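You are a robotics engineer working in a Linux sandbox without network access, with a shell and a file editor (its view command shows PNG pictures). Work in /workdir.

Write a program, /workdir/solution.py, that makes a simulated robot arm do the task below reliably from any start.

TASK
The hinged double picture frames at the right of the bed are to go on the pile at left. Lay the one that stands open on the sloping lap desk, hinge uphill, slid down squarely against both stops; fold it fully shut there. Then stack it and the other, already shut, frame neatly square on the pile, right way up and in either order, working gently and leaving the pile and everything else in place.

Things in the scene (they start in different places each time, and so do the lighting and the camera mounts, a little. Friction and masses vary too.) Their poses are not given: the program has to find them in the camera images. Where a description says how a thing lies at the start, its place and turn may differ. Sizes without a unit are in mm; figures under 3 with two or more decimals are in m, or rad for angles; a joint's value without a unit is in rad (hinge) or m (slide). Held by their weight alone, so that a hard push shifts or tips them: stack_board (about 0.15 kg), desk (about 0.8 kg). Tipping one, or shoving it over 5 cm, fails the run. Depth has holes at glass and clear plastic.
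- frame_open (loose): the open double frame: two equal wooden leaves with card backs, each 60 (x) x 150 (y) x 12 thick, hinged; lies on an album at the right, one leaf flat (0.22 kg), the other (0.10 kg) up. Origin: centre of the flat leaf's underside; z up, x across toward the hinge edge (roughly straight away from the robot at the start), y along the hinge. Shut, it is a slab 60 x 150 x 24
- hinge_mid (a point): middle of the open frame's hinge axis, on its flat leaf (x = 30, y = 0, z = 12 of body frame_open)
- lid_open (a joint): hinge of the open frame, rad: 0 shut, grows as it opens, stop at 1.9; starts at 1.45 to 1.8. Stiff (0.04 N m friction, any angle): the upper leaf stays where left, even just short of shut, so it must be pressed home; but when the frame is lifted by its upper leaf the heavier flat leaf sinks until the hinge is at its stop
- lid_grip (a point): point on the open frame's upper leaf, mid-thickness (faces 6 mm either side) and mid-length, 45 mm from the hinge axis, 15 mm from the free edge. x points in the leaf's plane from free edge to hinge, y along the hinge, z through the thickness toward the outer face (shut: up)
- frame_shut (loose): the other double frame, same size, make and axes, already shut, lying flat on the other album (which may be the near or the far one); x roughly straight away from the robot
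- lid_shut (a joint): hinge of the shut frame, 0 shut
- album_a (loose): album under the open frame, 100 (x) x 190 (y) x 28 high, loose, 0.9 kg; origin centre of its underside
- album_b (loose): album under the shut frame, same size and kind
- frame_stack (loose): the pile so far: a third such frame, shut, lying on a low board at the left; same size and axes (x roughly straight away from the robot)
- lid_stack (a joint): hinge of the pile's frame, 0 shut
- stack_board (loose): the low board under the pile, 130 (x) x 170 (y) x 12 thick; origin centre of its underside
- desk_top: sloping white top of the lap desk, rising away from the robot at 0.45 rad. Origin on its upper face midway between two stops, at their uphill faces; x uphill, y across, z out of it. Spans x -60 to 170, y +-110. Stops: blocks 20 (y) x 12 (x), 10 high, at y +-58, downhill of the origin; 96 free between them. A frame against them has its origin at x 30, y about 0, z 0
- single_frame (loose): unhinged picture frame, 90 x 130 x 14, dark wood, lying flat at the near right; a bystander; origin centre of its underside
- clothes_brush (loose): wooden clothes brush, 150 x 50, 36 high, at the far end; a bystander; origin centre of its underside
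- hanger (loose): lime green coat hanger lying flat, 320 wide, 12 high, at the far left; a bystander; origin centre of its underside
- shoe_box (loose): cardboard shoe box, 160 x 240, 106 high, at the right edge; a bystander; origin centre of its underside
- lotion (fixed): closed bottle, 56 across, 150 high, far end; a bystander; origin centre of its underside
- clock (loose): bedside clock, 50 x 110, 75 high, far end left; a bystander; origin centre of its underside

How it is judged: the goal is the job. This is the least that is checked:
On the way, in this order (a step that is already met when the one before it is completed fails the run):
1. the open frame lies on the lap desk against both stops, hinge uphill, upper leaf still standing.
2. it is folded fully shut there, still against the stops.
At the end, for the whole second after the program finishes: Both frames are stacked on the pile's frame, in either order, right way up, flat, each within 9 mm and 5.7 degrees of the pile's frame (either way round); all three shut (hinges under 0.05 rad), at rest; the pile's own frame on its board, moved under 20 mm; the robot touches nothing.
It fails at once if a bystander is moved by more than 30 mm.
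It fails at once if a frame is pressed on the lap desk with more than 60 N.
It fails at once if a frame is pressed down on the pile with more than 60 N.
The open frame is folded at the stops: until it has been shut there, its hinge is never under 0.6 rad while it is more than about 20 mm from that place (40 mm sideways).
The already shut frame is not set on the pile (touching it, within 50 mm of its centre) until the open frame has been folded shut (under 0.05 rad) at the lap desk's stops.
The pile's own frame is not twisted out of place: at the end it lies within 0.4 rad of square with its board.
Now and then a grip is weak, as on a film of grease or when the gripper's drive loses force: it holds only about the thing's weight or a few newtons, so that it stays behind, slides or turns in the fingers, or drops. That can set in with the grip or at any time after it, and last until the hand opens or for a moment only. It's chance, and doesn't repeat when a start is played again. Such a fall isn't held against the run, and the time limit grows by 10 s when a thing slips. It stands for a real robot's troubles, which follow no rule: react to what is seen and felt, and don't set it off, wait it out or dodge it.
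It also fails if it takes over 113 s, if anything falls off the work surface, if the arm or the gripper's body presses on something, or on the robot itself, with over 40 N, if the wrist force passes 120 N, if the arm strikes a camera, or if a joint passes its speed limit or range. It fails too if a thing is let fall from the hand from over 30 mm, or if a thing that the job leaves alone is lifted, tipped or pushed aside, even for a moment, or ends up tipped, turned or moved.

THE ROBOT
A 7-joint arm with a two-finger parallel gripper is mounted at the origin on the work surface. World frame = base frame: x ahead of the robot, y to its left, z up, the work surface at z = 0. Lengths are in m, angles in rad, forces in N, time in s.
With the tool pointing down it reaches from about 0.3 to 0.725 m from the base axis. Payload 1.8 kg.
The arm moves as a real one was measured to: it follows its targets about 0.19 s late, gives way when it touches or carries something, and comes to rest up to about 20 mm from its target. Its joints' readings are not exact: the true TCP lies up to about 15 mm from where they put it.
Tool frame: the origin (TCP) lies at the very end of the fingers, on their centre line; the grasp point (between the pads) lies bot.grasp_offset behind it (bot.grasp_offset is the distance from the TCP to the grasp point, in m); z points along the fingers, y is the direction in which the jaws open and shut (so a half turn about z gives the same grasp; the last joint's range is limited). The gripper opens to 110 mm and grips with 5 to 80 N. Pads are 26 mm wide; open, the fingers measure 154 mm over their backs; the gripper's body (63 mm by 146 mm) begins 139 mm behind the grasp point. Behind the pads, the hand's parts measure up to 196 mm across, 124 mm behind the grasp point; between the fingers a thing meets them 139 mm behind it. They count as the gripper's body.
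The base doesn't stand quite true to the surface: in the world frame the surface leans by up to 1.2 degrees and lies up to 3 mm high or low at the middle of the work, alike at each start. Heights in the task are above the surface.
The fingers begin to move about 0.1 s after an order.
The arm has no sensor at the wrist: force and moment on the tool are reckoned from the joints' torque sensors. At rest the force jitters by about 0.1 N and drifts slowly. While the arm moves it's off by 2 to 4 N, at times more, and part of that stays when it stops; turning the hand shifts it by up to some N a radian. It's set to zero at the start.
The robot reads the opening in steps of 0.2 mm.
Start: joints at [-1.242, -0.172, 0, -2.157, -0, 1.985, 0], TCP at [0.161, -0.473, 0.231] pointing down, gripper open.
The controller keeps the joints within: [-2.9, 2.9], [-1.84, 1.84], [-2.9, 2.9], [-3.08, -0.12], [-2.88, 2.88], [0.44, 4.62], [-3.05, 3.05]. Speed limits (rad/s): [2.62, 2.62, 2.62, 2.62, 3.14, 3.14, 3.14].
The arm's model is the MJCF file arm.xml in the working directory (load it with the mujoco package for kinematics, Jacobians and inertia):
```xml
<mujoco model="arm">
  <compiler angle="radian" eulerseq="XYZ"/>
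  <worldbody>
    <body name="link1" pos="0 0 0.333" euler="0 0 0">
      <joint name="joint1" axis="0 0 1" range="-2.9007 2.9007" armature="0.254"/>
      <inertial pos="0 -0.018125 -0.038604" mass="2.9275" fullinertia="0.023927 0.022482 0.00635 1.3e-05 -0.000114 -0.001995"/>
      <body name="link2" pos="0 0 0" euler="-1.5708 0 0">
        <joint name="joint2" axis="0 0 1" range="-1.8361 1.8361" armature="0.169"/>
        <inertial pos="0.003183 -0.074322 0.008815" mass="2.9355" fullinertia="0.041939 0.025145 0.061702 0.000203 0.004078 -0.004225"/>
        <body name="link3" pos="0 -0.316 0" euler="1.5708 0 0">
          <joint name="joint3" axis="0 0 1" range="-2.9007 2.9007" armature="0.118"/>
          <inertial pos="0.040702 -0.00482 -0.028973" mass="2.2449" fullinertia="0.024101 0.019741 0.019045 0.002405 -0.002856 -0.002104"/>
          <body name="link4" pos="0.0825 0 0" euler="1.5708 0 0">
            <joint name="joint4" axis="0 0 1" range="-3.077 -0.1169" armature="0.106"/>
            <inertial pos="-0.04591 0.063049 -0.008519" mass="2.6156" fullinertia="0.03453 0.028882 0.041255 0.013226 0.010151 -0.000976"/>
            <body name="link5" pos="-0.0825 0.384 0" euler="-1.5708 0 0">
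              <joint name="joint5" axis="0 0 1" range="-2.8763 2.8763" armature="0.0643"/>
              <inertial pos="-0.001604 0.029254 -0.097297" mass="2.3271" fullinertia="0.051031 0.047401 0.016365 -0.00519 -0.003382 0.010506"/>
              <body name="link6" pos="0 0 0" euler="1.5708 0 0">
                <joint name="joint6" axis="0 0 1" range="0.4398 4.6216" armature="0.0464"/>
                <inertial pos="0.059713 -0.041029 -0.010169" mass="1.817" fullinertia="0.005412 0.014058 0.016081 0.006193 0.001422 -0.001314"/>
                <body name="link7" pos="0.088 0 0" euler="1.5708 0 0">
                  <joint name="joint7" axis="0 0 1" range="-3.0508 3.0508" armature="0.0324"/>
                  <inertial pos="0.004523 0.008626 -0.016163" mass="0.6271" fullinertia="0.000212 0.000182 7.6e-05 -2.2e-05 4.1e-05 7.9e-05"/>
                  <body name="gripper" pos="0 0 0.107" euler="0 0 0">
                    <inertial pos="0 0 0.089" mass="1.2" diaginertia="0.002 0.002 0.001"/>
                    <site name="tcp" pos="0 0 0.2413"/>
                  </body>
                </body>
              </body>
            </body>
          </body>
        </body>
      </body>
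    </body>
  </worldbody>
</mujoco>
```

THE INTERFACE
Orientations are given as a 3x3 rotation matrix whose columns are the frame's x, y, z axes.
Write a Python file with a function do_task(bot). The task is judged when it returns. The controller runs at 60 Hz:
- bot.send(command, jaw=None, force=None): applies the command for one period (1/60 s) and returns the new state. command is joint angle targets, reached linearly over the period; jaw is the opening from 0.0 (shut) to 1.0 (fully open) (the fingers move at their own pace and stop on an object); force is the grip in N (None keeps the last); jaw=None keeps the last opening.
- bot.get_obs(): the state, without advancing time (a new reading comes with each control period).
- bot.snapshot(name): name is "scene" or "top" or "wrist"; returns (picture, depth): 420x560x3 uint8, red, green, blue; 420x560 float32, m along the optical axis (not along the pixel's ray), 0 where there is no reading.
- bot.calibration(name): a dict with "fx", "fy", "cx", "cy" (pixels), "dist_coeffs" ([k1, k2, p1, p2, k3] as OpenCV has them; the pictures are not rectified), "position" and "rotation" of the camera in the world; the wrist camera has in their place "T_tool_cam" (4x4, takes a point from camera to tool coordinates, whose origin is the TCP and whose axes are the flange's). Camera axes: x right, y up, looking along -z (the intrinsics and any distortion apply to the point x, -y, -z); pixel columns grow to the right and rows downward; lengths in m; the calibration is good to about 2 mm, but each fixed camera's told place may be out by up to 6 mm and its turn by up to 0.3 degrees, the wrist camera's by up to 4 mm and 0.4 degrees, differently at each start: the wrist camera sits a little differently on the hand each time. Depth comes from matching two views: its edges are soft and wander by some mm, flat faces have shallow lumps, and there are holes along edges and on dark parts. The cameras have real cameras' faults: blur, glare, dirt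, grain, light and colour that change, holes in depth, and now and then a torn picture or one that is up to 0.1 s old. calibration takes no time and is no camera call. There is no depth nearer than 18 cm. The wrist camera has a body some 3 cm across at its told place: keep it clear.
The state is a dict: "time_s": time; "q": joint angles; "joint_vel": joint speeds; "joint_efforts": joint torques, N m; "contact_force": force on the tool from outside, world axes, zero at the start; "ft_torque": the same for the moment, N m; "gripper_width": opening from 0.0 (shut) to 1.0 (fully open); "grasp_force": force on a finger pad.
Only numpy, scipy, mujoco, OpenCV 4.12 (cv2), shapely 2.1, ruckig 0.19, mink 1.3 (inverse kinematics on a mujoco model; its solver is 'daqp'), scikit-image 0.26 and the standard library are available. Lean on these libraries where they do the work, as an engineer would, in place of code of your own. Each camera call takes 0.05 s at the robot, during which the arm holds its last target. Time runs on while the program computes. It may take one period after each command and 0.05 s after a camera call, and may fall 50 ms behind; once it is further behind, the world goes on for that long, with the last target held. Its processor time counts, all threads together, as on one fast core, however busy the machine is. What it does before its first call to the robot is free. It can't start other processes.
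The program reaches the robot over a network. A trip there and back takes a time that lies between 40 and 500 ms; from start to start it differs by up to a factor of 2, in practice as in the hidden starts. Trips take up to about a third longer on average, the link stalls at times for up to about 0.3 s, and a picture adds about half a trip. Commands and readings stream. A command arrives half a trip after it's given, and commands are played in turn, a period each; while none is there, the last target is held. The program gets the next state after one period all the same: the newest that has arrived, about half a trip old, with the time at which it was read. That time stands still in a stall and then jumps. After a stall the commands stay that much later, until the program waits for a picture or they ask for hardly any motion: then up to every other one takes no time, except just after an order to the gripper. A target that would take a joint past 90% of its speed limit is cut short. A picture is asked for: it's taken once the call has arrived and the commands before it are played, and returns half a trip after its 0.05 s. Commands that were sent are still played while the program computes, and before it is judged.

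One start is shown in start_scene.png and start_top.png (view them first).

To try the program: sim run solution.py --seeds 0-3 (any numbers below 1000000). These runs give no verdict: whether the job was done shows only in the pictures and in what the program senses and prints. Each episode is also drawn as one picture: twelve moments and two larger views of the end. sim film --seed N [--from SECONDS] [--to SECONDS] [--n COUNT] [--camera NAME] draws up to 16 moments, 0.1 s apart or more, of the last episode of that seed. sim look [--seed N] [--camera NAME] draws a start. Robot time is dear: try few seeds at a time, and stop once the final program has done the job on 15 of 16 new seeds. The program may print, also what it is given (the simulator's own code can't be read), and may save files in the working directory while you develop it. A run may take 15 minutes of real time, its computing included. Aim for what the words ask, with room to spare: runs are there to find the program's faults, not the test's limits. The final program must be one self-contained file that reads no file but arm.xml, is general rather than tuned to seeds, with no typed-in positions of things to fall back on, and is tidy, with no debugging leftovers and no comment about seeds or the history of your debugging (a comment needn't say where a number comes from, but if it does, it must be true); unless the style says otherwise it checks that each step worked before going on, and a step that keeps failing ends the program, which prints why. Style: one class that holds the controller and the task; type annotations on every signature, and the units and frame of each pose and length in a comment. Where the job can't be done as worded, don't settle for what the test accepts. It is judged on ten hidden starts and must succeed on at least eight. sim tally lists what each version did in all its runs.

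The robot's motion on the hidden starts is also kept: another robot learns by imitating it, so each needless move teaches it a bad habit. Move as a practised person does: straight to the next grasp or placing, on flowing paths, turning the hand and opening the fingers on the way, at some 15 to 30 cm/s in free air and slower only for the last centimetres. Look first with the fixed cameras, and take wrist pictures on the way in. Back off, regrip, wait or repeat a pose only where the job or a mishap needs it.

View /workdir/start_scene.png

View /workdir/start_top.png

```bash
cd /workdir; ls -la; sim --help; sim run --help; sim look --help; sim film --help; nproc; python -V
```

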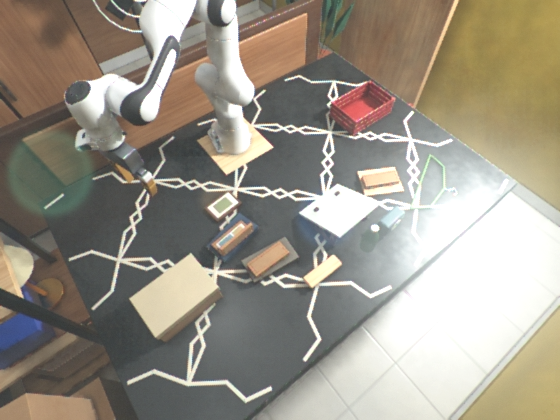

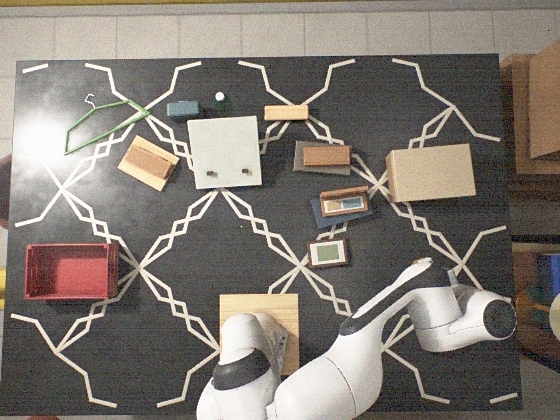

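```text
total 824
drwxr-xr-x  3 agent agent   4096 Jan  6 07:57 .
drwxr-xr-x 23 root  root    4096 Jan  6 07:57 ..
-rw-r--r--  1 agent agent   2519 Jan  1  1970 arm.xml
drwxr-xr-x  2 agent agent   4096 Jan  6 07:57 pics
-rw-r--r--  1 agent agent 324315 Jan  1  1970 start_scene.png
-rw-r--r--  1 agent agent 498113 Jan  1  1970 start_top.png
usage: sim [-h] {run,look,film,tally} ...

positional arguments:
  {run,look,film,tally}

options:
  -h, --help            show this help message and exit
usage: sim run [-h] [--seeds SEEDS] [--film] program

positional arguments:
  program

options:
  -h, --help     show this help message and exit
  --seeds SEEDS
  --film
usage: sim look [-h] [--seed SEED] [--camera CAMERA]

options:
  -h, --help       show this help message and exit
  --seed SEED
  --camera CAMERA
usage: sim film [-h] [--seed SEED] [--from START] [--to STOP] [--n N]
                [--camera CAMERA]

options:
  -h, --help       show this help message and exit
  --seed SEED
  --from START
  --to STOP
  --n N
  --camera CAMERA
4
Python 3.13.15
```

```bash
cd /workdir; mkdir -p data; cat > cap.py <<'E'
import numpy as np, pickle, time, os
def do_task(bot):
    o=bot.get_obs()
    d={'obs':o,'go':bot.grasp_offset}
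    for n in ('top','scene','wrist'):
        d[n]=[bot.snapshot(n) for _ in range(2)]
        d[n+'_cal']=bot.calibration(n)
        print(n,bot.get_obs()['time_s'])
    print(d['go'],o,[d[n+'_cal'] for n in ('top','scene','wrist')])
    print([a for a in dir(bot) if not a.startswith('_')])
    k=len(os.listdir('data'))
    pickle.dump(d,open(f'data/c{k}_{int(time.time()*1000)%100000}.pkl','wb'))
E
sim run cap.py --seeds 0-5; ls data pics
```

```text
seed 0: ran (2.81 s)
  peaks (forces smoothed over 0.04 s; joint_speed as a share of its limit): {'wrist_N': 0.07, 'joint_speed': 0.0}
  printed:
    top 0.4583
    scene 0.9417
    wrist 1.4417
    0.0189 {'time_s': 0.0, 'q': array([-1.24200406e+00, -1.70014520e-01,  7.87586817e-06, -2.15756525e+00,
           -4.30562582e-08,  1.98542251e+00,  7.85945399e-06]), 'joint_vel': array([-3.02874450e-03, -1.22593593e-03, -2.30421914e-03, -6.46764678e-06,
            1.75533854e-03,  4.57677005e-03,  3.66313879e-04]), 'joint_efforts': array([ -0.27009392, -27.32993509,  -0.47694548,  25.32703537,
             0.73054156,   2.66205885,   0.08143849]), 'contact_force': array([0., 0., 0.]), 'ft_torque': array([-0.00158176, -0.00102314, -0.00237922]), 'grasp_force': 0.0, 'gripper_width': 1.0008597285067873} [{'fx': 430.6225, 'fy': 430.6225, 'cx': 276.805, 'cy': 189.98749999999998, 'dist_coeffs': array([0., 0., 0., 0., 0.]), 'position': array([ 0.31208967, -0.07224602,  1.46772902]), 'rotation': array([[ 0.01106871,  0.99243365, -0.12228222],
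           [-0.99993136,  0.01051579, -0.00516619],
           [-0.0038412 ,  0.12233101,  0.99248192]])}, {'fx': 343.6125, 'fy': 343.0525, 'cx': 283.945, 'cy': 212.02875, 'dist_coeffs': array([-5.397e-02,  6.045e-02, -7.000e-05,  4.300e-04, -1.970e-02]), 'position': array([ 1.03019145, -0.51679091,  1.20947138]), 'rotation': array([[ 0.61287001, -0.67333691,  0.41353084],
           [ 0.79007828,  0.51362341, -0.33461515],
           [ 0.01290962,  0.53179733,  0.84677325]])}, {'fx': 378.34999999999997, 'fy': 378.175, 'cx': 280.375, 'cy': 209.85, 'dist_coeffs': array([-0.028 ,  0.0185,  0.    ,  0.    ,  0.    ]), 'T_tool_cam': array([[-7.48372777e-04,  9.72608613e-01,  2.32447685e-01,
             7.72010826e-02],
           [ 9.99999712e-01,  7.56566360e-04,  5.39028992e-05,
             2.47787099e-02],
           [-1.23435675e-04,  2.32447659e-01, -9.72608899e-01,
            -2.20287995e-01],
           [ 0.00000000e+00,  0.00000000e+00,  0.00000000e+00,
             1.00000000e+00]])}]
    ['Unreachable', 'calibration', 'get_obs', 'grasp_offset', 'send', 'snapshot']
seed 1: ran (3.46 s)
  peaks (forces smoothed over 0.04 s; joint_speed as a share of its limit): {'wrist_N': 0.07, 'joint_speed': 0.0}
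  printed:
    top 0.6
    scene 1.3083
    wrist 2.0583
    0.0189 {'time_s': 0.0, 'q': array([-1.24199914e+00, -1.70010008e-01,  1.00916645e-06, -2.15757016e+00,
            1.34786182e-06,  1.98543553e+00, -1.87283189e-06]), 'joint_vel': array([-2.58506757e-03, -9.91553899e-05,  3.48440812e-03,  2.61830331e-03,
            2.13619380e-03,  2.27374041e-03,  1.23555785e-03]), 'joint_efforts': array([ -0.26869497, -27.31952559,  -0.47194125,  25.33942671,
             0.73981421,   2.66605682,   0.0812755 ]), 'contact_force': array([0., 0., 0.]), 'ft_torque': array([ 0.00234784, -0.00537176,  0.00158929]), 'grasp_force': 0.0, 'gripper_width': 1.0008597285067873} [{'fx': 430.6225, 'fy': 430.6225, 'cx': 276.805, 'cy': 189.98749999999998, 'dist_coeffs': array([0., 0., 0., 0., 0.]), 'position': array([ 0.31161001, -0.05149646,  1.44969609]), 'rotation': array([[ 0.01408961,  0.99195099, -0.12583607],
           [-0.99976093,  0.01608003,  0.01481577],
           [ 0.01671996,  0.12559724,  0.99194041]])}, {'fx': 343.6125, 'fy': 343.0525, 'cx': 283.945, 'cy': 212.02875, 'dist_coeffs': array([-5.397e-02,  6.045e-02, -7.000e-05,  4.300e-04, -1.970e-02]), 'position': array([ 1.01433865, -0.49604451,  1.20985289]), 'rotation': array([[ 6.37210089e-01, -6.66300921e-01,  3.87306577e-01],
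           [ 7.70690147e-01,  5.50895022e-01, -3.20236433e-01],
           [ 8.56461195e-06,  5.02551249e-01,  8.64547420e-01]])}, {'fx': 378.34999999999997, 'fy': 378.175, 'cx': 280.375, 'cy': 209.85, 'dist_coeffs': array([-0.028 ,  0.0185,  0.    ,  0.    ,  0.    ]), 'T_tool_cam': array([[-7.48372777e-04,  9.72608613e-01,  2.32447685e-01,
             7.72015241e-02],
           [ 9.99999712e-01,  7.56566360e-04,  5.39028992e-05,
             2.47746316e-02],
           [-1.23435675e-04,  2.32447659e-01, -9.72608899e-01,
            -2.20286558e-01],
           [ 0.00000000e+00,  0.00000000e+00,  0.00000000e+00,
             1.00000000e+00]])}]
    ['Unreachable', 'calibration', 'get_obs', 'grasp_offset', 'send', 'snapshot']
seed 2: ran (3.61 s)
  peaks (forces smoothed over 0.04 s; joint_speed as a share of its limit): {'wrist_N': 0.07, 'joint_speed': 0.0}
  printed:
    top 0.6417
    scene 1.4167
    wrist 2.2
    0.0189 {'time_s': 0.0, 'q': array([-1.24199251e+00, -1.70009839e-01,  4.17596696e-06, -2.15756571e+00,
           -4.00913403e-06,  1.98543948e+00,  1.40859816e-06]), 'joint_vel': array([ 0.00189668,  0.0011114 ,  0.00202681, -0.0022184 ,  0.00176165,
            0.00072562,  0.00029768]), 'joint_efforts': array([ -0.27028171, -27.32908033,  -0.48749907,  25.32692182,
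             0.73339336,   2.66276532,   0.07017897]), 'contact_force': array([0., 0., 0.]), 'ft_torque': array([ 0.0005913 ,  0.00308483, -0.00168011]), 'grasp_force': 0.0, 'gripper_width': 1.0008597285067873} [{'fx': 430.6225, 'fy': 430.6225, 'cx': 276.805, 'cy': 189.98749999999998, 'dist_coeffs': array([0., 0., 0., 0., 0.]), 'position': array([ 0.30941847, -0.08015993,  1.45080606]), 'rotation': array([[ 2.59981829e-03,  9.92708768e-01, -1.20509516e-01],
           [-9.99563374e-01, -9.67228320e-04, -2.95317690e-02],
           [-2.94330062e-02,  1.20533675e-01,  9.92272811e-01]])}, {'fx': 343.6125, 'fy': 343.0525, 'cx': 283.945, 'cy': 212.02875, 'dist_coeffs': array([-5.397e-02,  6.045e-02, -7.000e-05,  4.300e-04, -1.970e-02]), 'position': array([ 1.00276186, -0.4905303 ,  1.20386003]), 'rotation': array([[ 0.62767495, -0.67031144,  0.39586201],
           [ 0.77825742,  0.52827573, -0.33947038],
           [ 0.01842658,  0.5211596 ,  0.85326029]])}, {'fx': 378.34999999999997, 'fy': 378.175, 'cx': 280.375, 'cy': 209.85, 'dist_coeffs': array([-0.028 ,  0.0185,  0.    ,  0.    ,  0.    ]), 'T_tool_cam': array([[-7.48372777e-04,  9.72608613e-01,  2.32447685e-01,
             7.72014931e-02],
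           [ 9.99999712e-01,  7.56566360e-04,  5.39028992e-05,
             2.47689559e-02],
           [-1.23435675e-04,  2.32447659e-01, -9.72608899e-01,
            -2.20284451e-01],
           [ 0.00000000e+00,  0.00000000e+00,  0.00000000e+00,
             1.00000000e+00]])}]
    ['Unreachable', 'calibration', 'get_obs', 'grasp_offset', 'send', 'snapshot']
seed 3: ran (3.2 s)
  peaks (forces smoothed over 0.04 s; joint_speed as a share of its limit): {'wrist_N': 0.07, 'joint_speed': 0.0}
  printed:
    top 0.5583
    scene 1.175
    wrist 1.8083
    0.0189 {'time_s': 0.0, 'q': array([-1.24199728e+00, -1.70010725e-01, -7.41913144e-07, -2.15756627e+00,
            7.97479844e-06,  1.98543294e+00,  2.96121807e-06]), 'joint_vel': array([ 3.12934385e-04,  1.71021091e-03, -3.90210221e-04, -1.51197238e-03,
            2.91701457e-04, -1.87538055e-03, -9.79865774e-05]), 'joint_efforts': array([ -0.25971336, -27.32463511,  -0.48206439,  25.31741532,
             0.73312273,   2.66880726,   0.08344801]), 'contact_force': array([0., 0., 0.]), 'ft_torque': array([-0.00156259, -0.00217228, -0.0033218 ]), 'grasp_force': 0.0, 'gripper_width': 1.0008597285067873} [{'fx': 430.6225, 'fy': 430.6225, 'cx': 276.805, 'cy': 189.98749999999998, 'dist_coeffs': array([0., 0., 0., 0., 0.]), 'position': array([ 0.33802976, -0.08380959,  1.48395727]), 'rotation': array([[ 0.0149548 ,  0.99592395, -0.08894857],
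           [-0.99986316,  0.01426592, -0.00837544],
           [-0.00707237,  0.08906166,  0.99600101]])}, {'fx': 343.6125, 'fy': 343.0525, 'cx': 283.945, 'cy': 212.02875, 'dist_coeffs': array([-5.397e-02,  6.045e-02, -7.000e-05,  4.300e-04, -1.970e-02]), 'position': array([ 1.01976236, -0.49074348,  1.20469172]), 'rotation': array([[ 0.61153275, -0.67868455,  0.4067124 ],
           [ 0.79119298,  0.52035924, -0.32130971],
           [ 0.00643139,  0.51827941,  0.85518717]])}, {'fx': 378.34999999999997, 'fy': 378.175, 'cx': 280.375, 'cy': 209.85, 'dist_coeffs': array([-0.028 ,  0.0185,  0.    ,  0.    ,  0.    ]), 'T_tool_cam': array([[-7.48372777e-04,  9.72608613e-01,  2.32447685e-01,
             7.72023209e-02],
           [ 9.99999712e-01,  7.56566360e-04,  5.39028992e-05,
             2.47758612e-02],
           [-1.23435675e-04,  2.32447659e-01, -9.72608899e-01,
            -2.20287189e-01],
           [ 0.00000000e+00,  0.00000000e+00,  0.00000000e+00,
             1.00000000e+00]])}]
    ['Unreachable', 'calibration', 'get_obs', 'grasp_offset', 'send', 'snapshot']
seed 4: ran (2.98 s)
  peaks (forces smoothed over 0.04 s; joint_speed as a share of its limit): {'wrist_N': 0.07, 'joint_speed': 0.0}
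  printed:
    top 0.475
    scene 1.0417
    wrist 1.6083
    0.0189 {'time_s': 0.0, 'q': array([-1.24199798e+00, -1.70009800e-01,  2.78556475e-06, -2.15756233e+00,
            2.37496809e-06,  1.98543260e+00, -7.72374547e-06]), 'joint_vel': array([-0.00087191, -0.00131671, -0.00118437,  0.0007091 ,  0.00145536,
           -0.00063706, -0.00010585]), 'joint_efforts': array([ -0.26654608, -27.33750478,  -0.48586836,  25.32883081,
             0.72838732,   2.67646922,   0.06765727]), 'contact_force': array([0., 0., 0.]), 'ft_torque': array([ 0.00616997, -0.00443153,  0.00662584]), 'grasp_force': 0.0, 'gripper_width': 1.0008597285067873} [{'fx': 430.6225, 'fy': 430.6225, 'cx': 276.805, 'cy': 189.98749999999998, 'dist_coeffs': array([0., 0., 0., 0., 0.]), 'position': array([ 0.32808789, -0.08076885,  1.47350981]), 'rotation': array([[-0.02716419,  0.9921866 , -0.12176968],
           [-0.99960085, -0.02790699, -0.00439841],
           [-0.00776227,  0.12160159,  0.99254864]])}, {'fx': 343.6125, 'fy': 343.0525, 'cx': 283.945, 'cy': 212.02875, 'dist_coeffs': array([-5.397e-02,  6.045e-02, -7.000e-05,  4.300e-04, -1.970e-02]), 'position': array([ 1.04331209, -0.50007112,  1.1991508 ]), 'rotation': array([[ 0.57143045, -0.69044573,  0.44356729],
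           [ 0.82048264,  0.46973702, -0.32581492],
           [ 0.01659754,  0.55011983,  0.83492077]])}, {'fx': 378.34999999999997, 'fy': 378.175, 'cx': 280.375, 'cy': 209.85, 'dist_coeffs': array([-0.028 ,  0.0185,  0.    ,  0.    ,  0.    ]), 'T_tool_cam': array([[-7.48372777e-04,  9.72608613e-01,  2.32447685e-01,
             7.72011378e-02],
           [ 9.99999712e-01,  7.56566360e-04,  5.39028992e-05,
             2.47747617e-02],
           [-1.23435675e-04,  2.32447659e-01, -9.72608899e-01,
            -2.20286524e-01],
           [ 0.00000000e+00,  0.00000000e+00,  0.00000000e+00,
             1.00000000e+00]])}]
    ['Unreachable', 'calibration', 'get_obs', 'grasp_offset', 'send', 'snapshot']
seed 5: ran (3.34 s, 0.07 s of it while the program computed)
  peaks (forces smoothed over 0.04 s; joint_speed as a share of its limit): {'wrist_N': 0.07, 'joint_speed': 0.0}
  printed:
    top 0.55
    scene 1.2083
    wrist 1.8833
    0.0189 {'time_s': 0.0, 'q': array([-1.24199691e+00, -1.70015021e-01,  1.50526569e-06, -2.15757378e+00,
            3.31032569e-06,  1.98542642e+00, -9.21506013e-06]), 'joint_vel': array([-1.48284311e-03, -2.65886375e-03,  1.13117953e-03, -5.37651807e-05,
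            1.62908051e-03, -3.85595499e-03, -1.86496643e-03]), 'joint_efforts': array([ -0.2622043 , -27.34003307,  -0.47632788,  25.31262389,
             0.7265089 ,   2.66018014,   0.08568645]), 'contact_force': array([0., 0., 0.]), 'ft_torque': array([-0.00052143,  0.00139571,  0.00223734]), 'grasp_force': 0.0, 'gripper_width': 1.0008597285067873} [{'fx': 430.6225, 'fy': 430.6225, 'cx': 276.805, 'cy': 189.98749999999998, 'dist_coeffs': array([0., 0., 0., 0., 0.]), 'position': array([ 0.31516968, -0.07257183,  1.48111311]), 'rotation': array([[-6.92453625e-03,  9.93372848e-01, -1.14727659e-01],
           [-9.99975832e-01, -6.80751695e-03,  1.41174672e-03],
           [ 6.21380379e-04,  1.14734662e-01,  9.93395979e-01]])}, {'fx': 343.6125, 'fy': 343.0525, 'cx': 283.945, 'cy': 212.02875, 'dist_coeffs': array([-5.397e-02,  6.045e-02, -7.000e-05,  4.300e-04, -1.970e-02]), 'position': array([ 1.04239429, -0.49558938,  1.20624441]), 'rotation': array([[ 0.60458118, -0.67891438,  0.41660157],
           [ 0.79652176,  0.51141846, -0.3224969 ],
           [ 0.00589005,  0.52680777,  0.84996405]])}, {'fx': 378.34999999999997, 'fy': 378.175, 'cx': 280.375, 'cy': 209.85, 'dist_coeffs': array([-0.028 ,  0.0185,  0.    ,  0.    ,  0.    ]), 'T_tool_cam': array([[-7.48372777e-04,  9.72608613e-01,  2.32447685e-01,
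             7.72014824e-02],
           [ 9.99999712e-01,  7.56566360e-04,  5.39028992e-05,
             2.47715603e-02],
           [-1.23435675e-04,  2.32447659e-01, -9.72608899e-01,
            -2.20285408e-01],
           [ 0.00000000e+00,  0.00000000e+00,  0.00000000e+00,
             1.00000000e+00]])}]
    ['Unreachable', 'calibration', 'get_obs', 'grasp_offset', 'send', 'snapshot']
6 run
data:
c0_46359.pkl
c1_46529.pkl
c2_46560.pkl
c3_46732.pkl
c4_54348.pkl
c5_54403.pkl

pics:
```

```bash
cd /workdir; cat > v.py <<'E'
import pickle,glob,cv2,numpy as np
fs=sorted(glob.glob('data/c*.pkl'))
def cloud(d,c):
    v,u=np.mgrid[:420,:560]
    K=np.array([[c['fx'],0,c['cx']],[0,c['fy'],c['cy']],[0,0,1]])
    n=cv2.undistortPoints(np.stack([u,v],-1).reshape(-1,1,2).astype(np.float32),K,c['dist_coeffs']).reshape(420,560,2)
    P=np.stack([n[...,0]*d,-n[...,1]*d,-d],-1)
    return P@c['rotation'].T+c['position']
rows=[]
for f in fs:
    D=pickle.load(open(f,'rb'))
    im,d=D['top'][0]
    P=cloud(d,D['top_cal'])
    h=cv2.applyColorMap(np.clip((P[...,2]+.02)/.16*255,0,255).astype(np.uint8),cv2.COLORMAP_TURBO);h[d==0]=0
    s=np.s_[70:290,90:460]
    rows.append(cv2.resize(np.hstack([im[s][...,::-1],h[s]]),None,fx=2.4,fy=2.4,interpolation=cv2.INTER_CUBIC))
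cv2.imwrite('pics/a.png',np.vstack(rows[:3]));cv2.imwrite('pics/b.png',np.vstack(rows[3:6]))
D=pickle.load(open(fs[0],'rb'))
cv2.imwrite('pics/w.png',cv2.resize(D['wrist'][0][0][...,::-1],None,fx=2,fy=2))
E
python v.py; sim look --seed 1
```

View /workdir/pics/a.png

View /workdir/pics/b.png

View /workdir/pics/w.png

```text
picture: /workdir/pics/look_1.png
```

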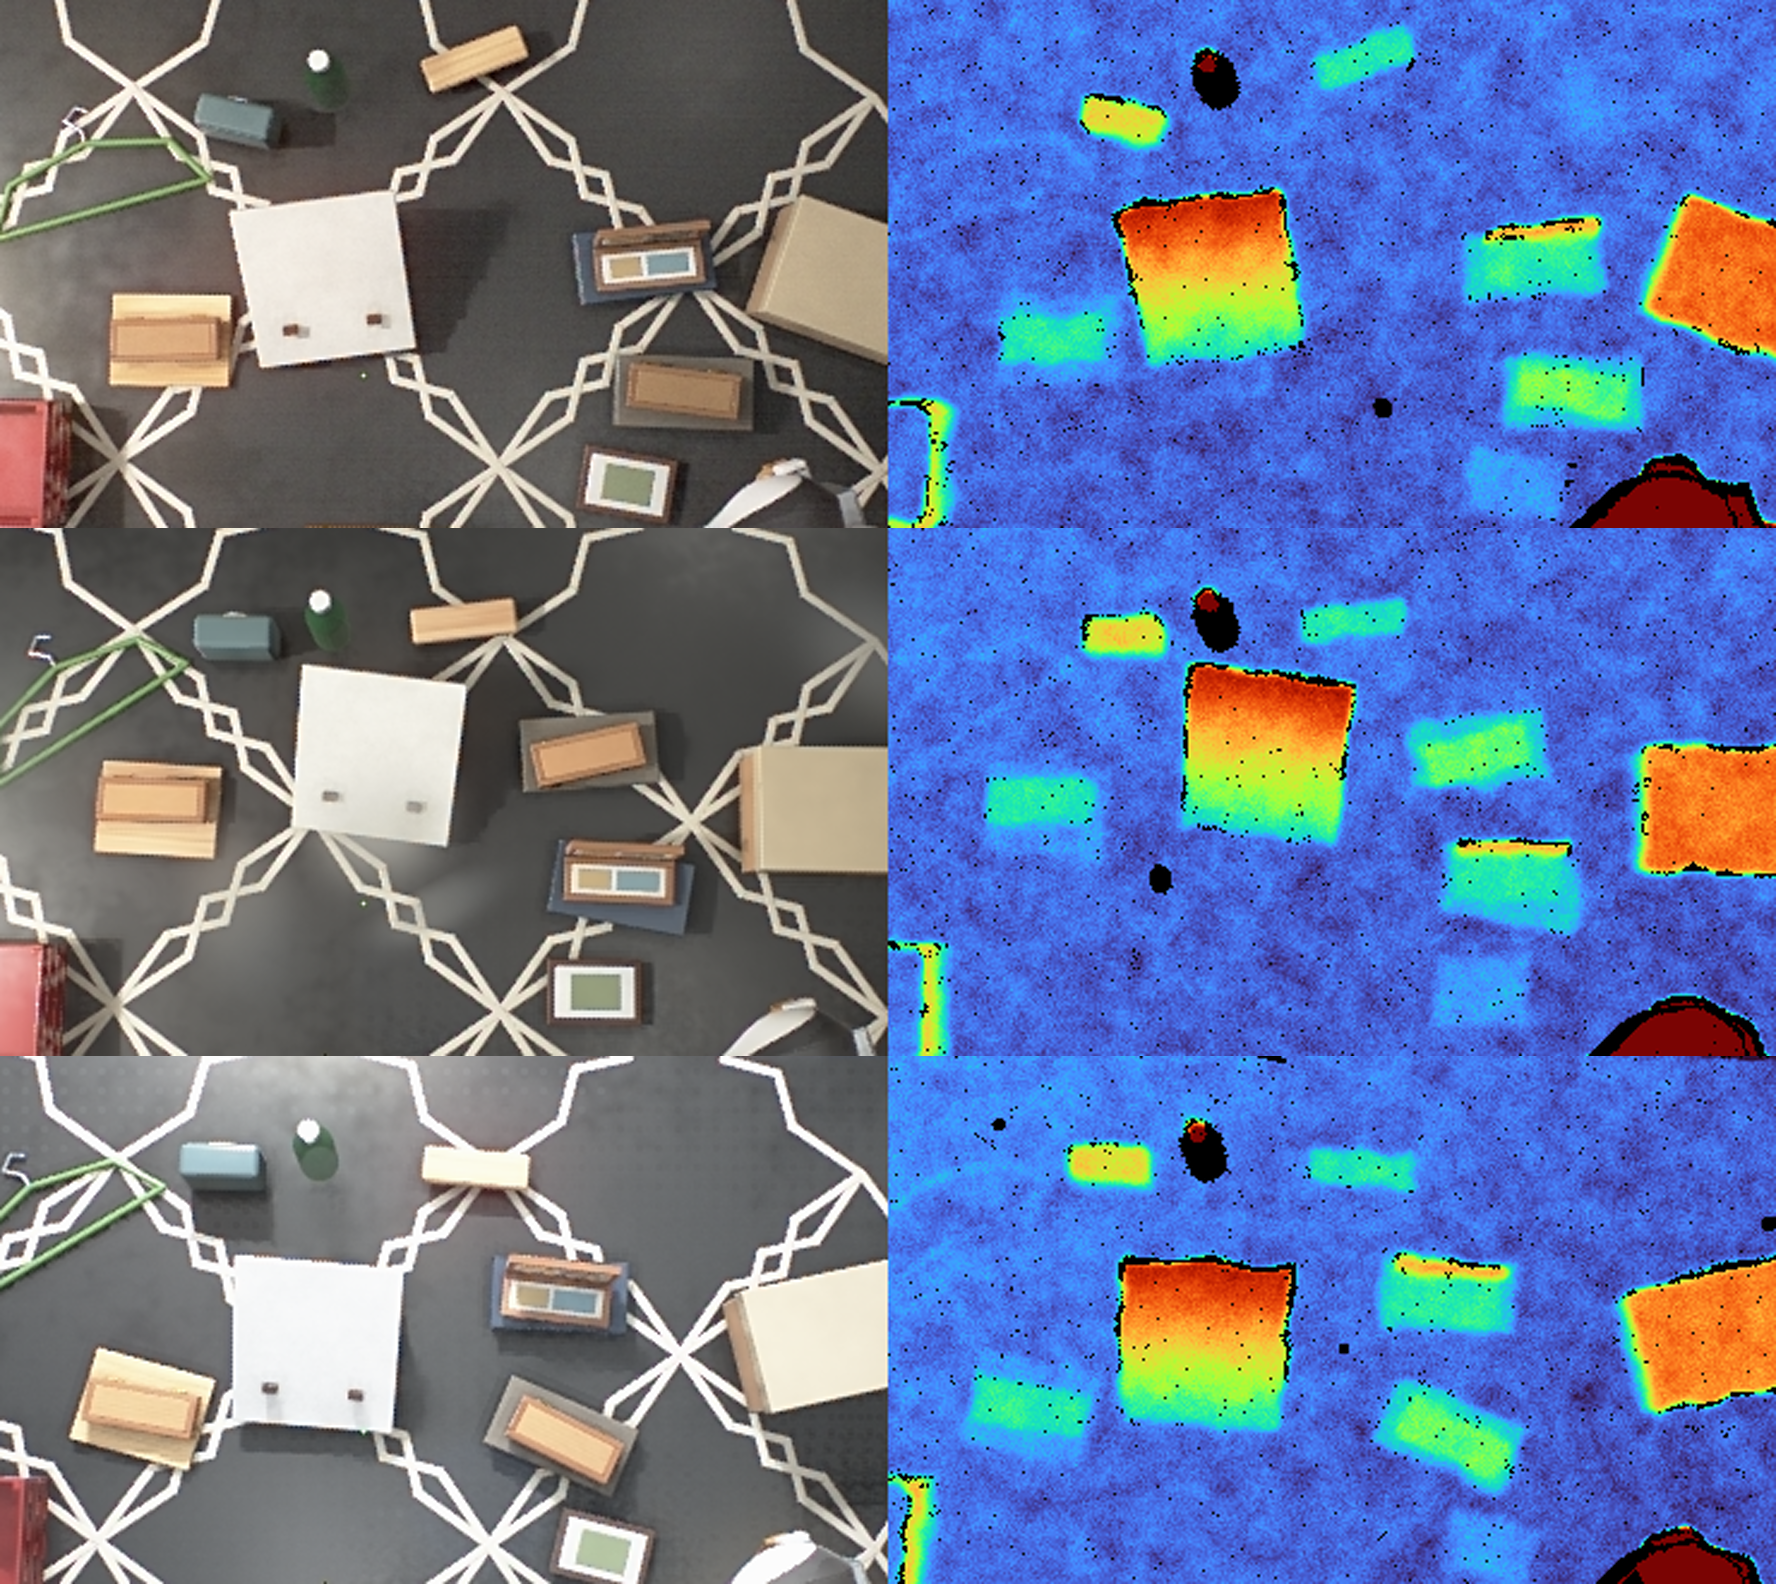

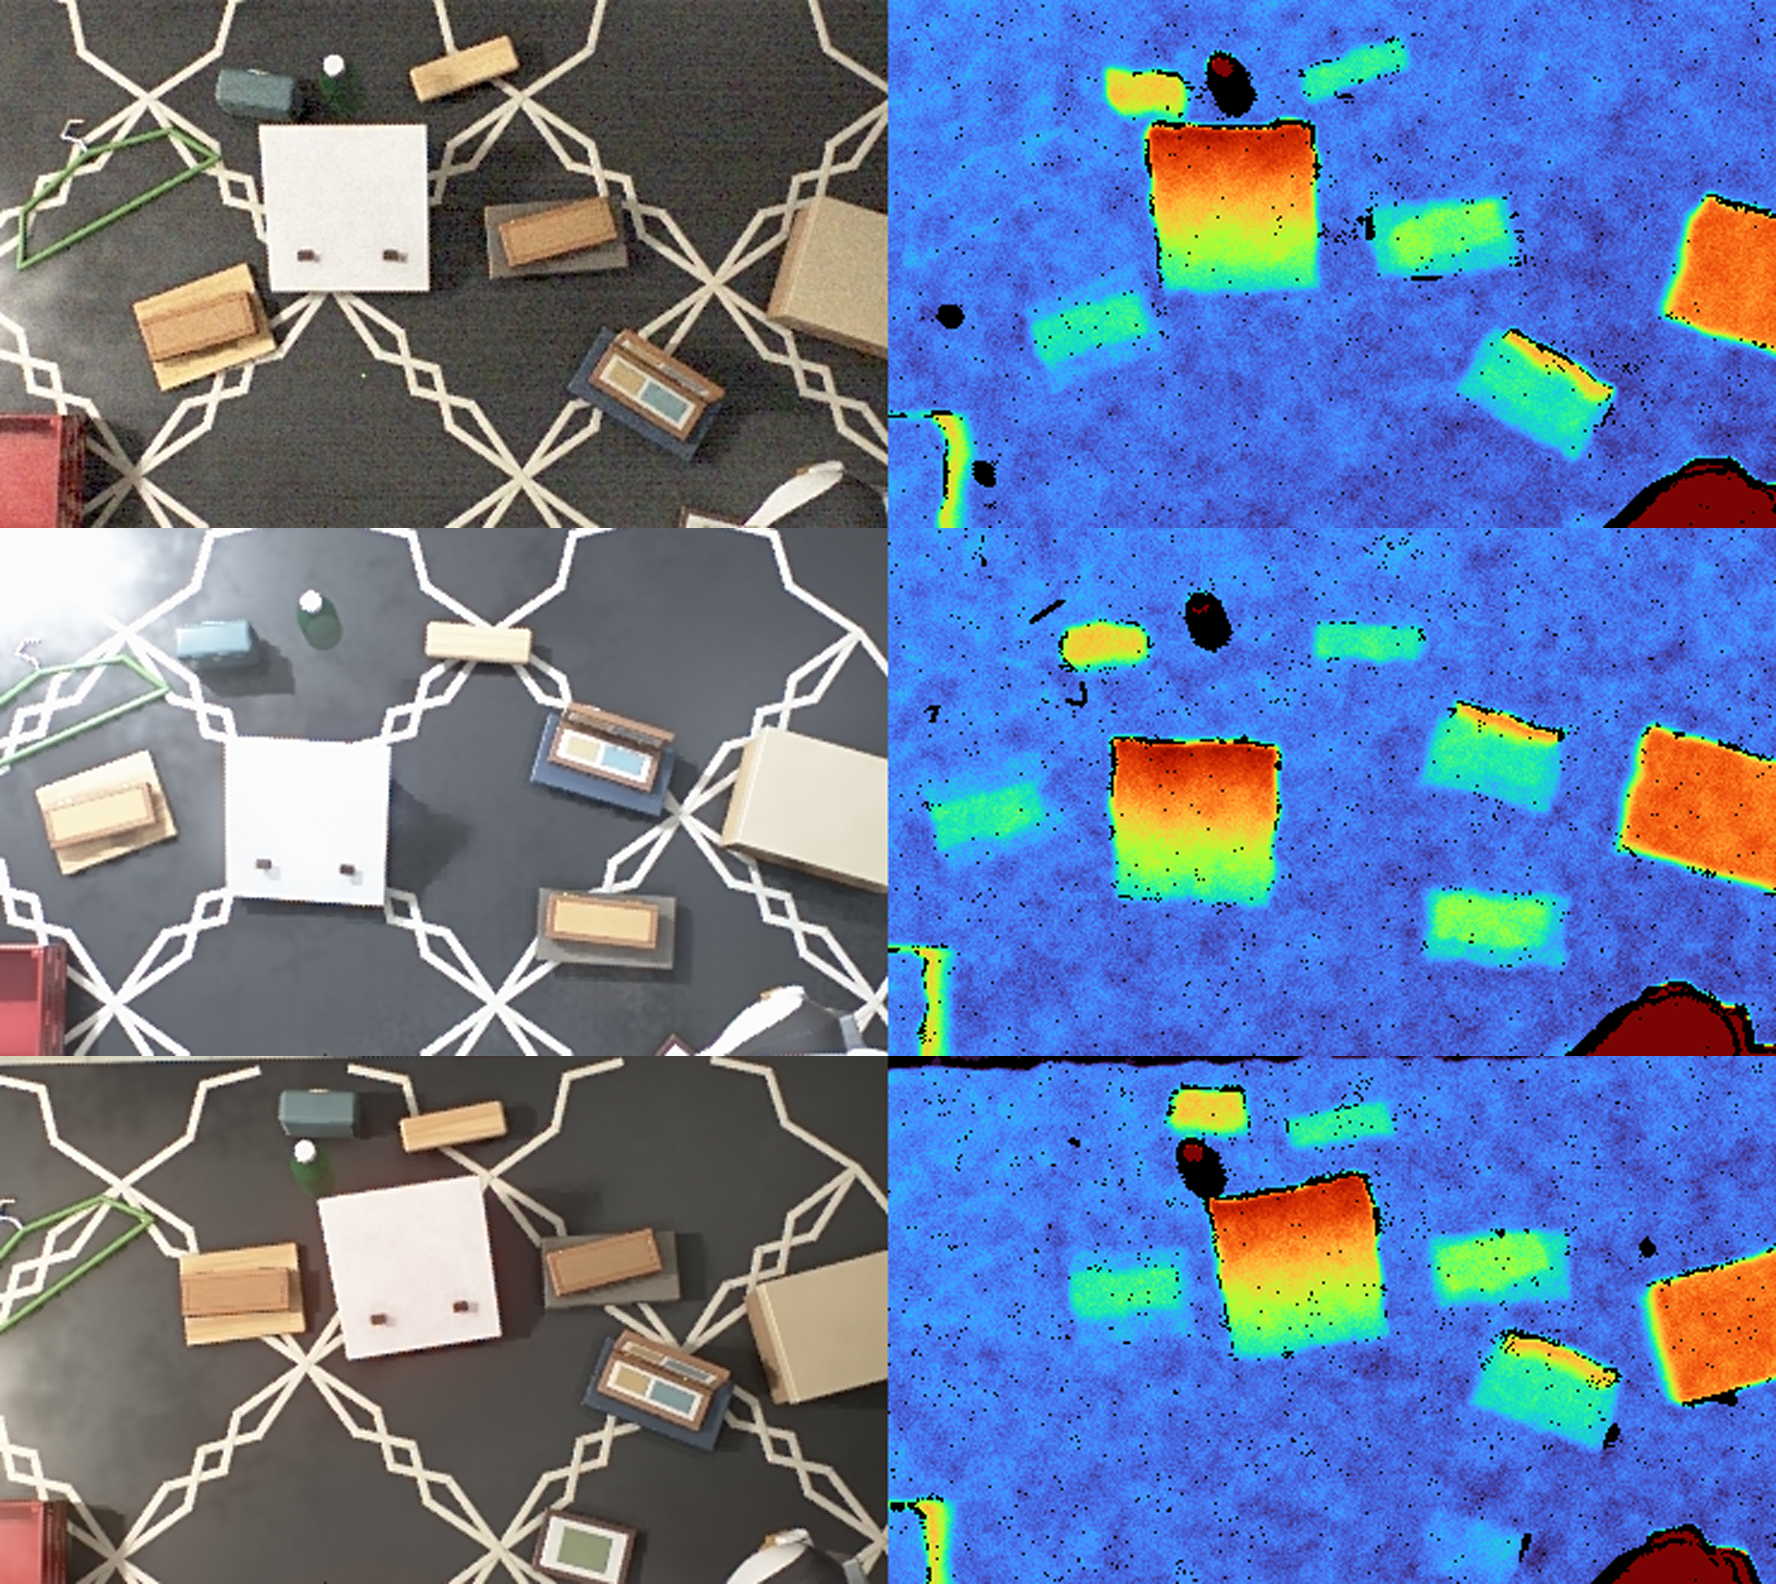

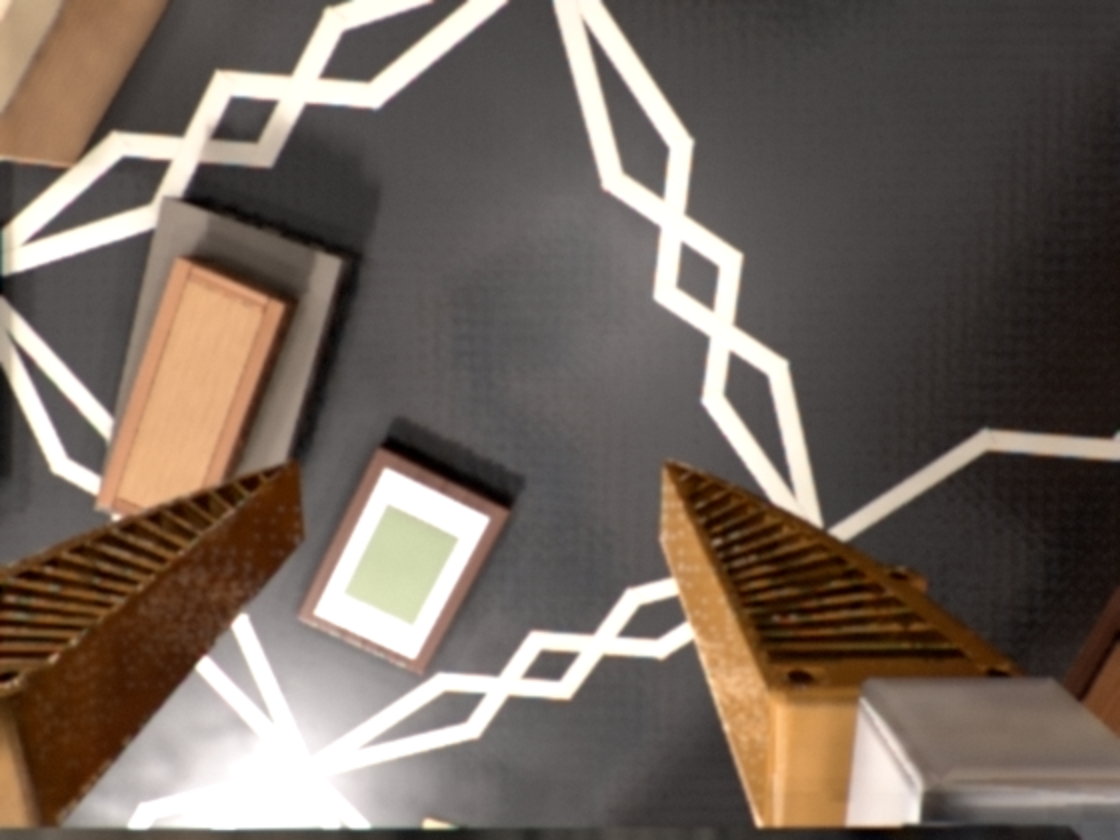

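View /workdir/pics/look_1.png

```bash
cd /workdir; sim look --seed 1 --camera foo; sim tally; cat > v2.py <<'E'
import pickle,glob,cv2,numpy as np
fs=sorted(glob.glob('data/c*.pkl'))
rows=[]
for f in fs[:2]:
    D=pickle.load(open(f,'rb'))
    im,d=D['wrist'][0]
    h=cv2.applyColorMap(np.clip((d-.15)/.4*255,0,255).astype(np.uint8),cv2.COLORMAP_TURBO);h[d==0]=0
    rows.append(np.hstack([im[...,::-1],h,cv2.resize(D['scene'][0][0][140:320,170:410,::-1],(560,420),interpolation=cv2.INTER_CUBIC)]))
cv2.imwrite('pics/w.png',np.vstack(rows))
E
python v2.py
```

View /workdir/pics/w.png

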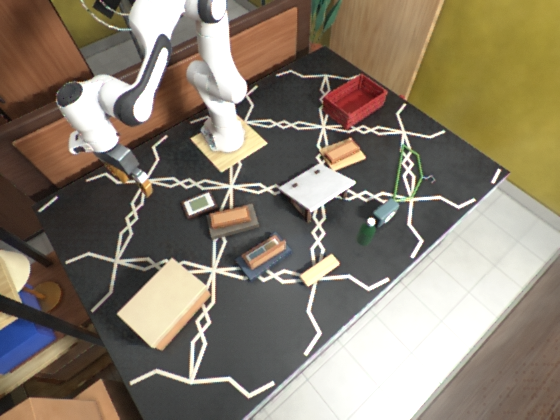

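```text
version 1, cap.py: 6 runs, on seeds 0-5; peak wrist force 0 N, highest fall 0 mm, largest shift of a thing to be left alone 0 mm
The program as it stands hasn't run.
refused: cameras: scene, top, wrist
```

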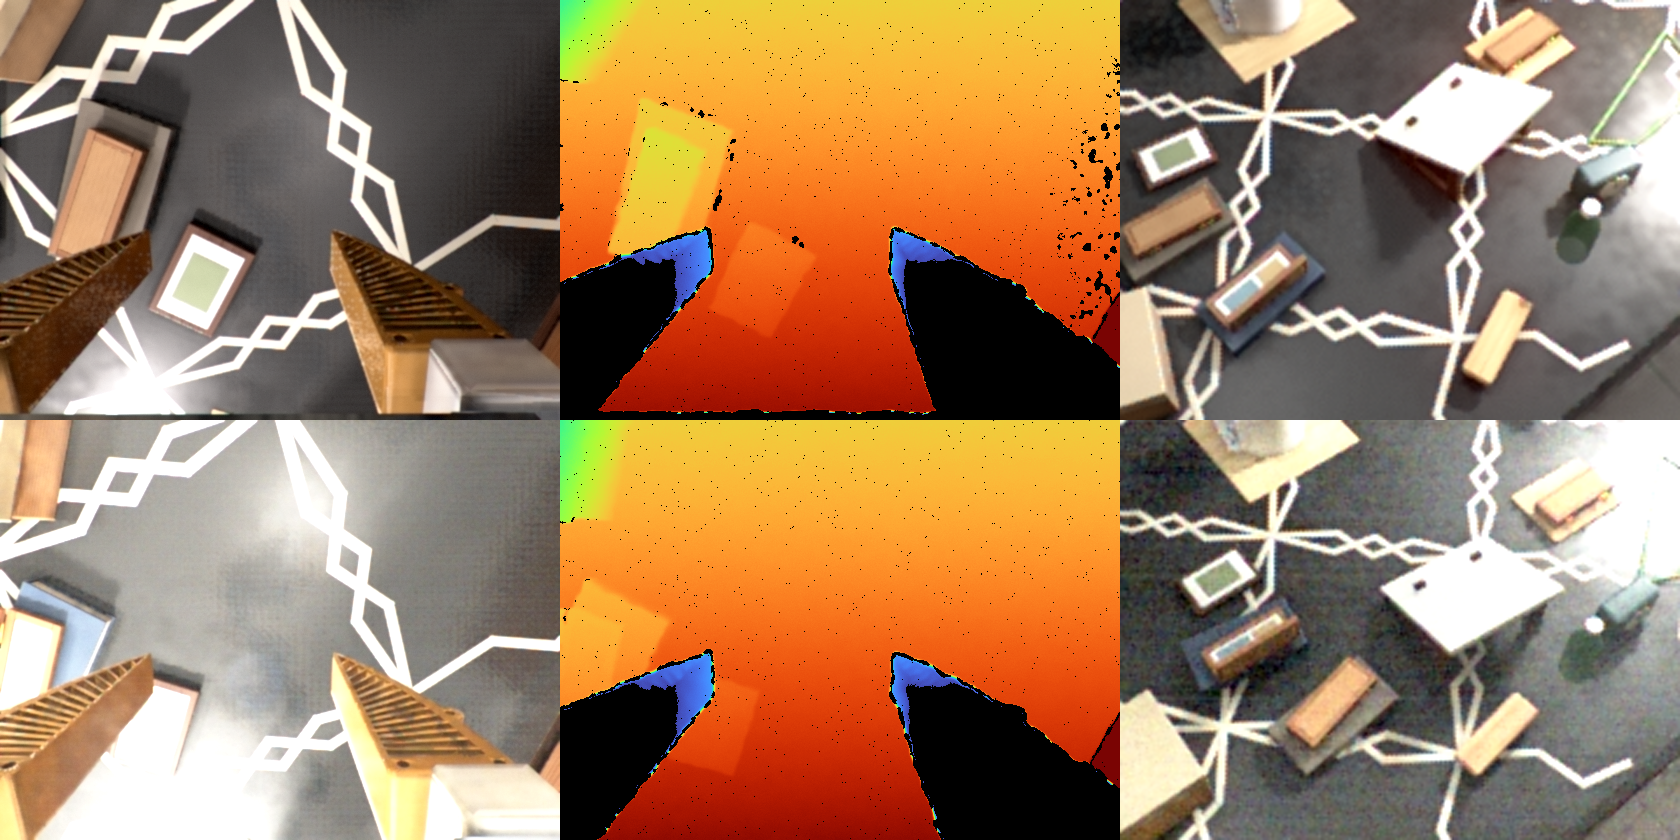

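```bash
cd /workdir; cat > coarse.py <<'E'
import numpy as np, cv2
from scipy import ndimage
CELL=0.005; X0,Y0,NX,NY=0.15,-0.65,150,260
def rays(c):
    v,u=np.mgrid[:420,:560]
    K=np.array([[c['fx'],0,c['cx']],[0,c['fy'],c['cy']],[0,0,1]])
    n=cv2.undistortPoints(np.stack([u,v],-1).reshape(-1,1,2).astype(np.float32),K,c['dist_coeffs']).reshape(420,560,2)
    return np.stack([n[...,0],-n[...,1],-np.ones((420,560))],-1)
def hmap(d,c):
    P=((rays(c)*d[...,None])@c['rotation'].T+c['position'])[d>0]
    i=np.round((P[:,0]-X0)/CELL).astype(int); j=np.round((P[:,1]-Y0)/CELL).astype(int)
    ok=(i>=0)&(i<NX)&(j>=0)&(j<NY)&(P[:,2]>-.06); P,i,j=P[ok],i[ok],j[ok]
    A=np.c_[P[:,:2],np.ones(len(P))]; w=np.array([0,0,np.median(P[:,2])])
    for tol in (.02,.01,.006,.005):
        m=np.abs(P[:,2]-A@w)<tol; w=np.linalg.lstsq(A[m][::7],P[m,2][::7],rcond=None)[0]
    h=P[:,2]-A@w
    H=np.full((NX,NY),-1,np.float32); np.maximum.at(H,(i,j),h)
    idx=ndimage.distance_transform_edt(H<-.5,return_distances=False,return_indices=True)
    return cv2.medianBlur(H[tuple(idx)],3),w
def tmpl(kind,x,y):
    if kind=='desk':
        ins=(abs(x)<.1035)&(abs(y)<.11); m=(abs(x)<.118)&(abs(y)<.125)
        return np.where(ins,.09+x*np.tan(.45),0),m
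    fr=(abs(x)<.03)&(abs(y)<.075)
    if kind=='pile': return np.where(fr,.036,np.where(abs(y)<.085,.012,0.004)),(abs(x)<.055)&(abs(y)<.095)
    if kind=='shut': return np.where(fr,.052,.024),(abs(x)<.045)&(abs(y)<.09)
    if kind=='open': return np.where((x>.03)&(x<.045)&(abs(y)<.075),.09,np.where(fr,.04,.02)),(x>-.045)&(x<.06)&(abs(y)<.09)
def find(H,kind):
    r=33 if kind=='desk' else 23
    gx,gy=np.mgrid[-r:r+1,-r:r+1]*CELL
    Hp=cv2.copyMakeBorder(np.minimum(H,.16),r,r,r,r,cv2.BORDER_CONSTANT)
    best=[]
    for yaw in np.arange(-.9,.91,.1):
        c,s=np.cos(yaw),np.sin(yaw)
        t,m=tmpl(kind,c*gx+s*gy,-s*gx+c*gy)
        S=cv2.matchTemplate(Hp,cv2.GaussianBlur(t.astype(np.float32),(0,0),.8),cv2.TM_SQDIFF,mask=m.astype(np.float32))/m.sum()
        best.append(S)
    S=np.array(best);k,i,j=np.unravel_index(S.argmin(),S.shape);v=S.min()
    S[:,max(i-12,0):i+12,max(j-20,0):j+20]=1
    return np.array([X0+i*CELL,Y0+j*CELL,-.9+.1*k]),np.sqrt(v),np.sqrt(S.min())
if __name__=='__main__':
    import pickle,glob,time
    for f in sorted(glob.glob('data/c*.pkl')):
        D=pickle.load(open(f,'rb'));t=time.process_time()
        H,w=hmap(D['top'][0][1],D['top_cal']);print(f,w.round(4))
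        for k in ('desk','pile','shut','open'):
            p,a,b=find(H,k);print('  ',k,p.round(3),round(a*1e3,1),round(b*1e3,1),H[int((p[0]-X0)/CELL),int((p[1]-Y0)/CELL)].round(3))
        print(time.process_time()-t)
E
python coarse.py
```

```text
data/c0_46359.pkl [ 0.0058  0.0007 -0.003 ]
   desk [0.485 0.1   0.2  ] 16.6 40.7 0.087
   pile [0.395 0.325 0.1  ] 6.1 8.6 0.041
   shut [ 0.33 -0.4  -0.1 ] 6.3 12.1 0.058
   open [ 0.515 -0.36   0.1  ] 11.3 14.5 0.041
1.634807169
data/c1_46529.pkl [ 0.0062  0.004  -0.0034]
   desk [ 0.58   0.035 -0.1  ] 15.5 41.1 0.082
   pile [0.51  0.355 0.1  ] 4.7 9.4 0.036
   shut [ 0.58 -0.26  0.2 ] 6.3 14.2 0.055
   open [ 0.41  -0.305  0.   ] 10.4 15.5 0.046
1.5566336350000003
data/c2_46560.pkl [ 0.0074  0.0091 -0.0028]
   desk [ 0.49  0.11 -0.1 ] 16.5 36.9 0.085
   pile [ 0.4   0.35 -0.2 ] 4.1 9.0 0.036
   shut [ 0.365 -0.235 -0.4  ] 6.3 15.2 0.051
   open [ 0.56 -0.22 -0.1 ] 12.9 15.5 0.042
1.5378346
data/c3_46732.pkl [ 0.0079  0.0055 -0.0021]
   desk [0.6   0.105 0.1  ] 18.9 39.8 0.09
   pile [0.43  0.305 0.3  ] 3.8 10.5 0.033
   shut [ 0.56 -0.19  0.3 ] 6.3 15.1 0.046
   open [ 0.345 -0.315 -0.5  ] 11.8 13.6 0.036
1.5268889740000002
data/c4_54348.pkl [ 0.0085  0.005  -0.0014]
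   desk [ 0.48   0.125 -0.1  ] 17.5 41.8 0.083
   pile [0.49 0.42 0.2 ] 4.3 7.8 0.033
   shut [ 0.335 -0.285 -0.1  ] 6.3 15.2 0.055
   open [ 0.32  -0.285  0.   ] 12.7 13.1 0.051
1.4645545650000003
data/c5_54403.pkl [ 0.0072  0.0062 -0.0011]
   desk [ 0.62  -0.025  0.1  ] 15.5 40.6 0.088
   pile [0.59 0.22 0.1 ] 4.3 9.6 0.039
   shut [ 0.615 -0.295  0.2  ] 7.5 13.6 0.055
   open [ 0.44  -0.365 -0.4  ] 13.7 13.9 0.04
1.536155762
```

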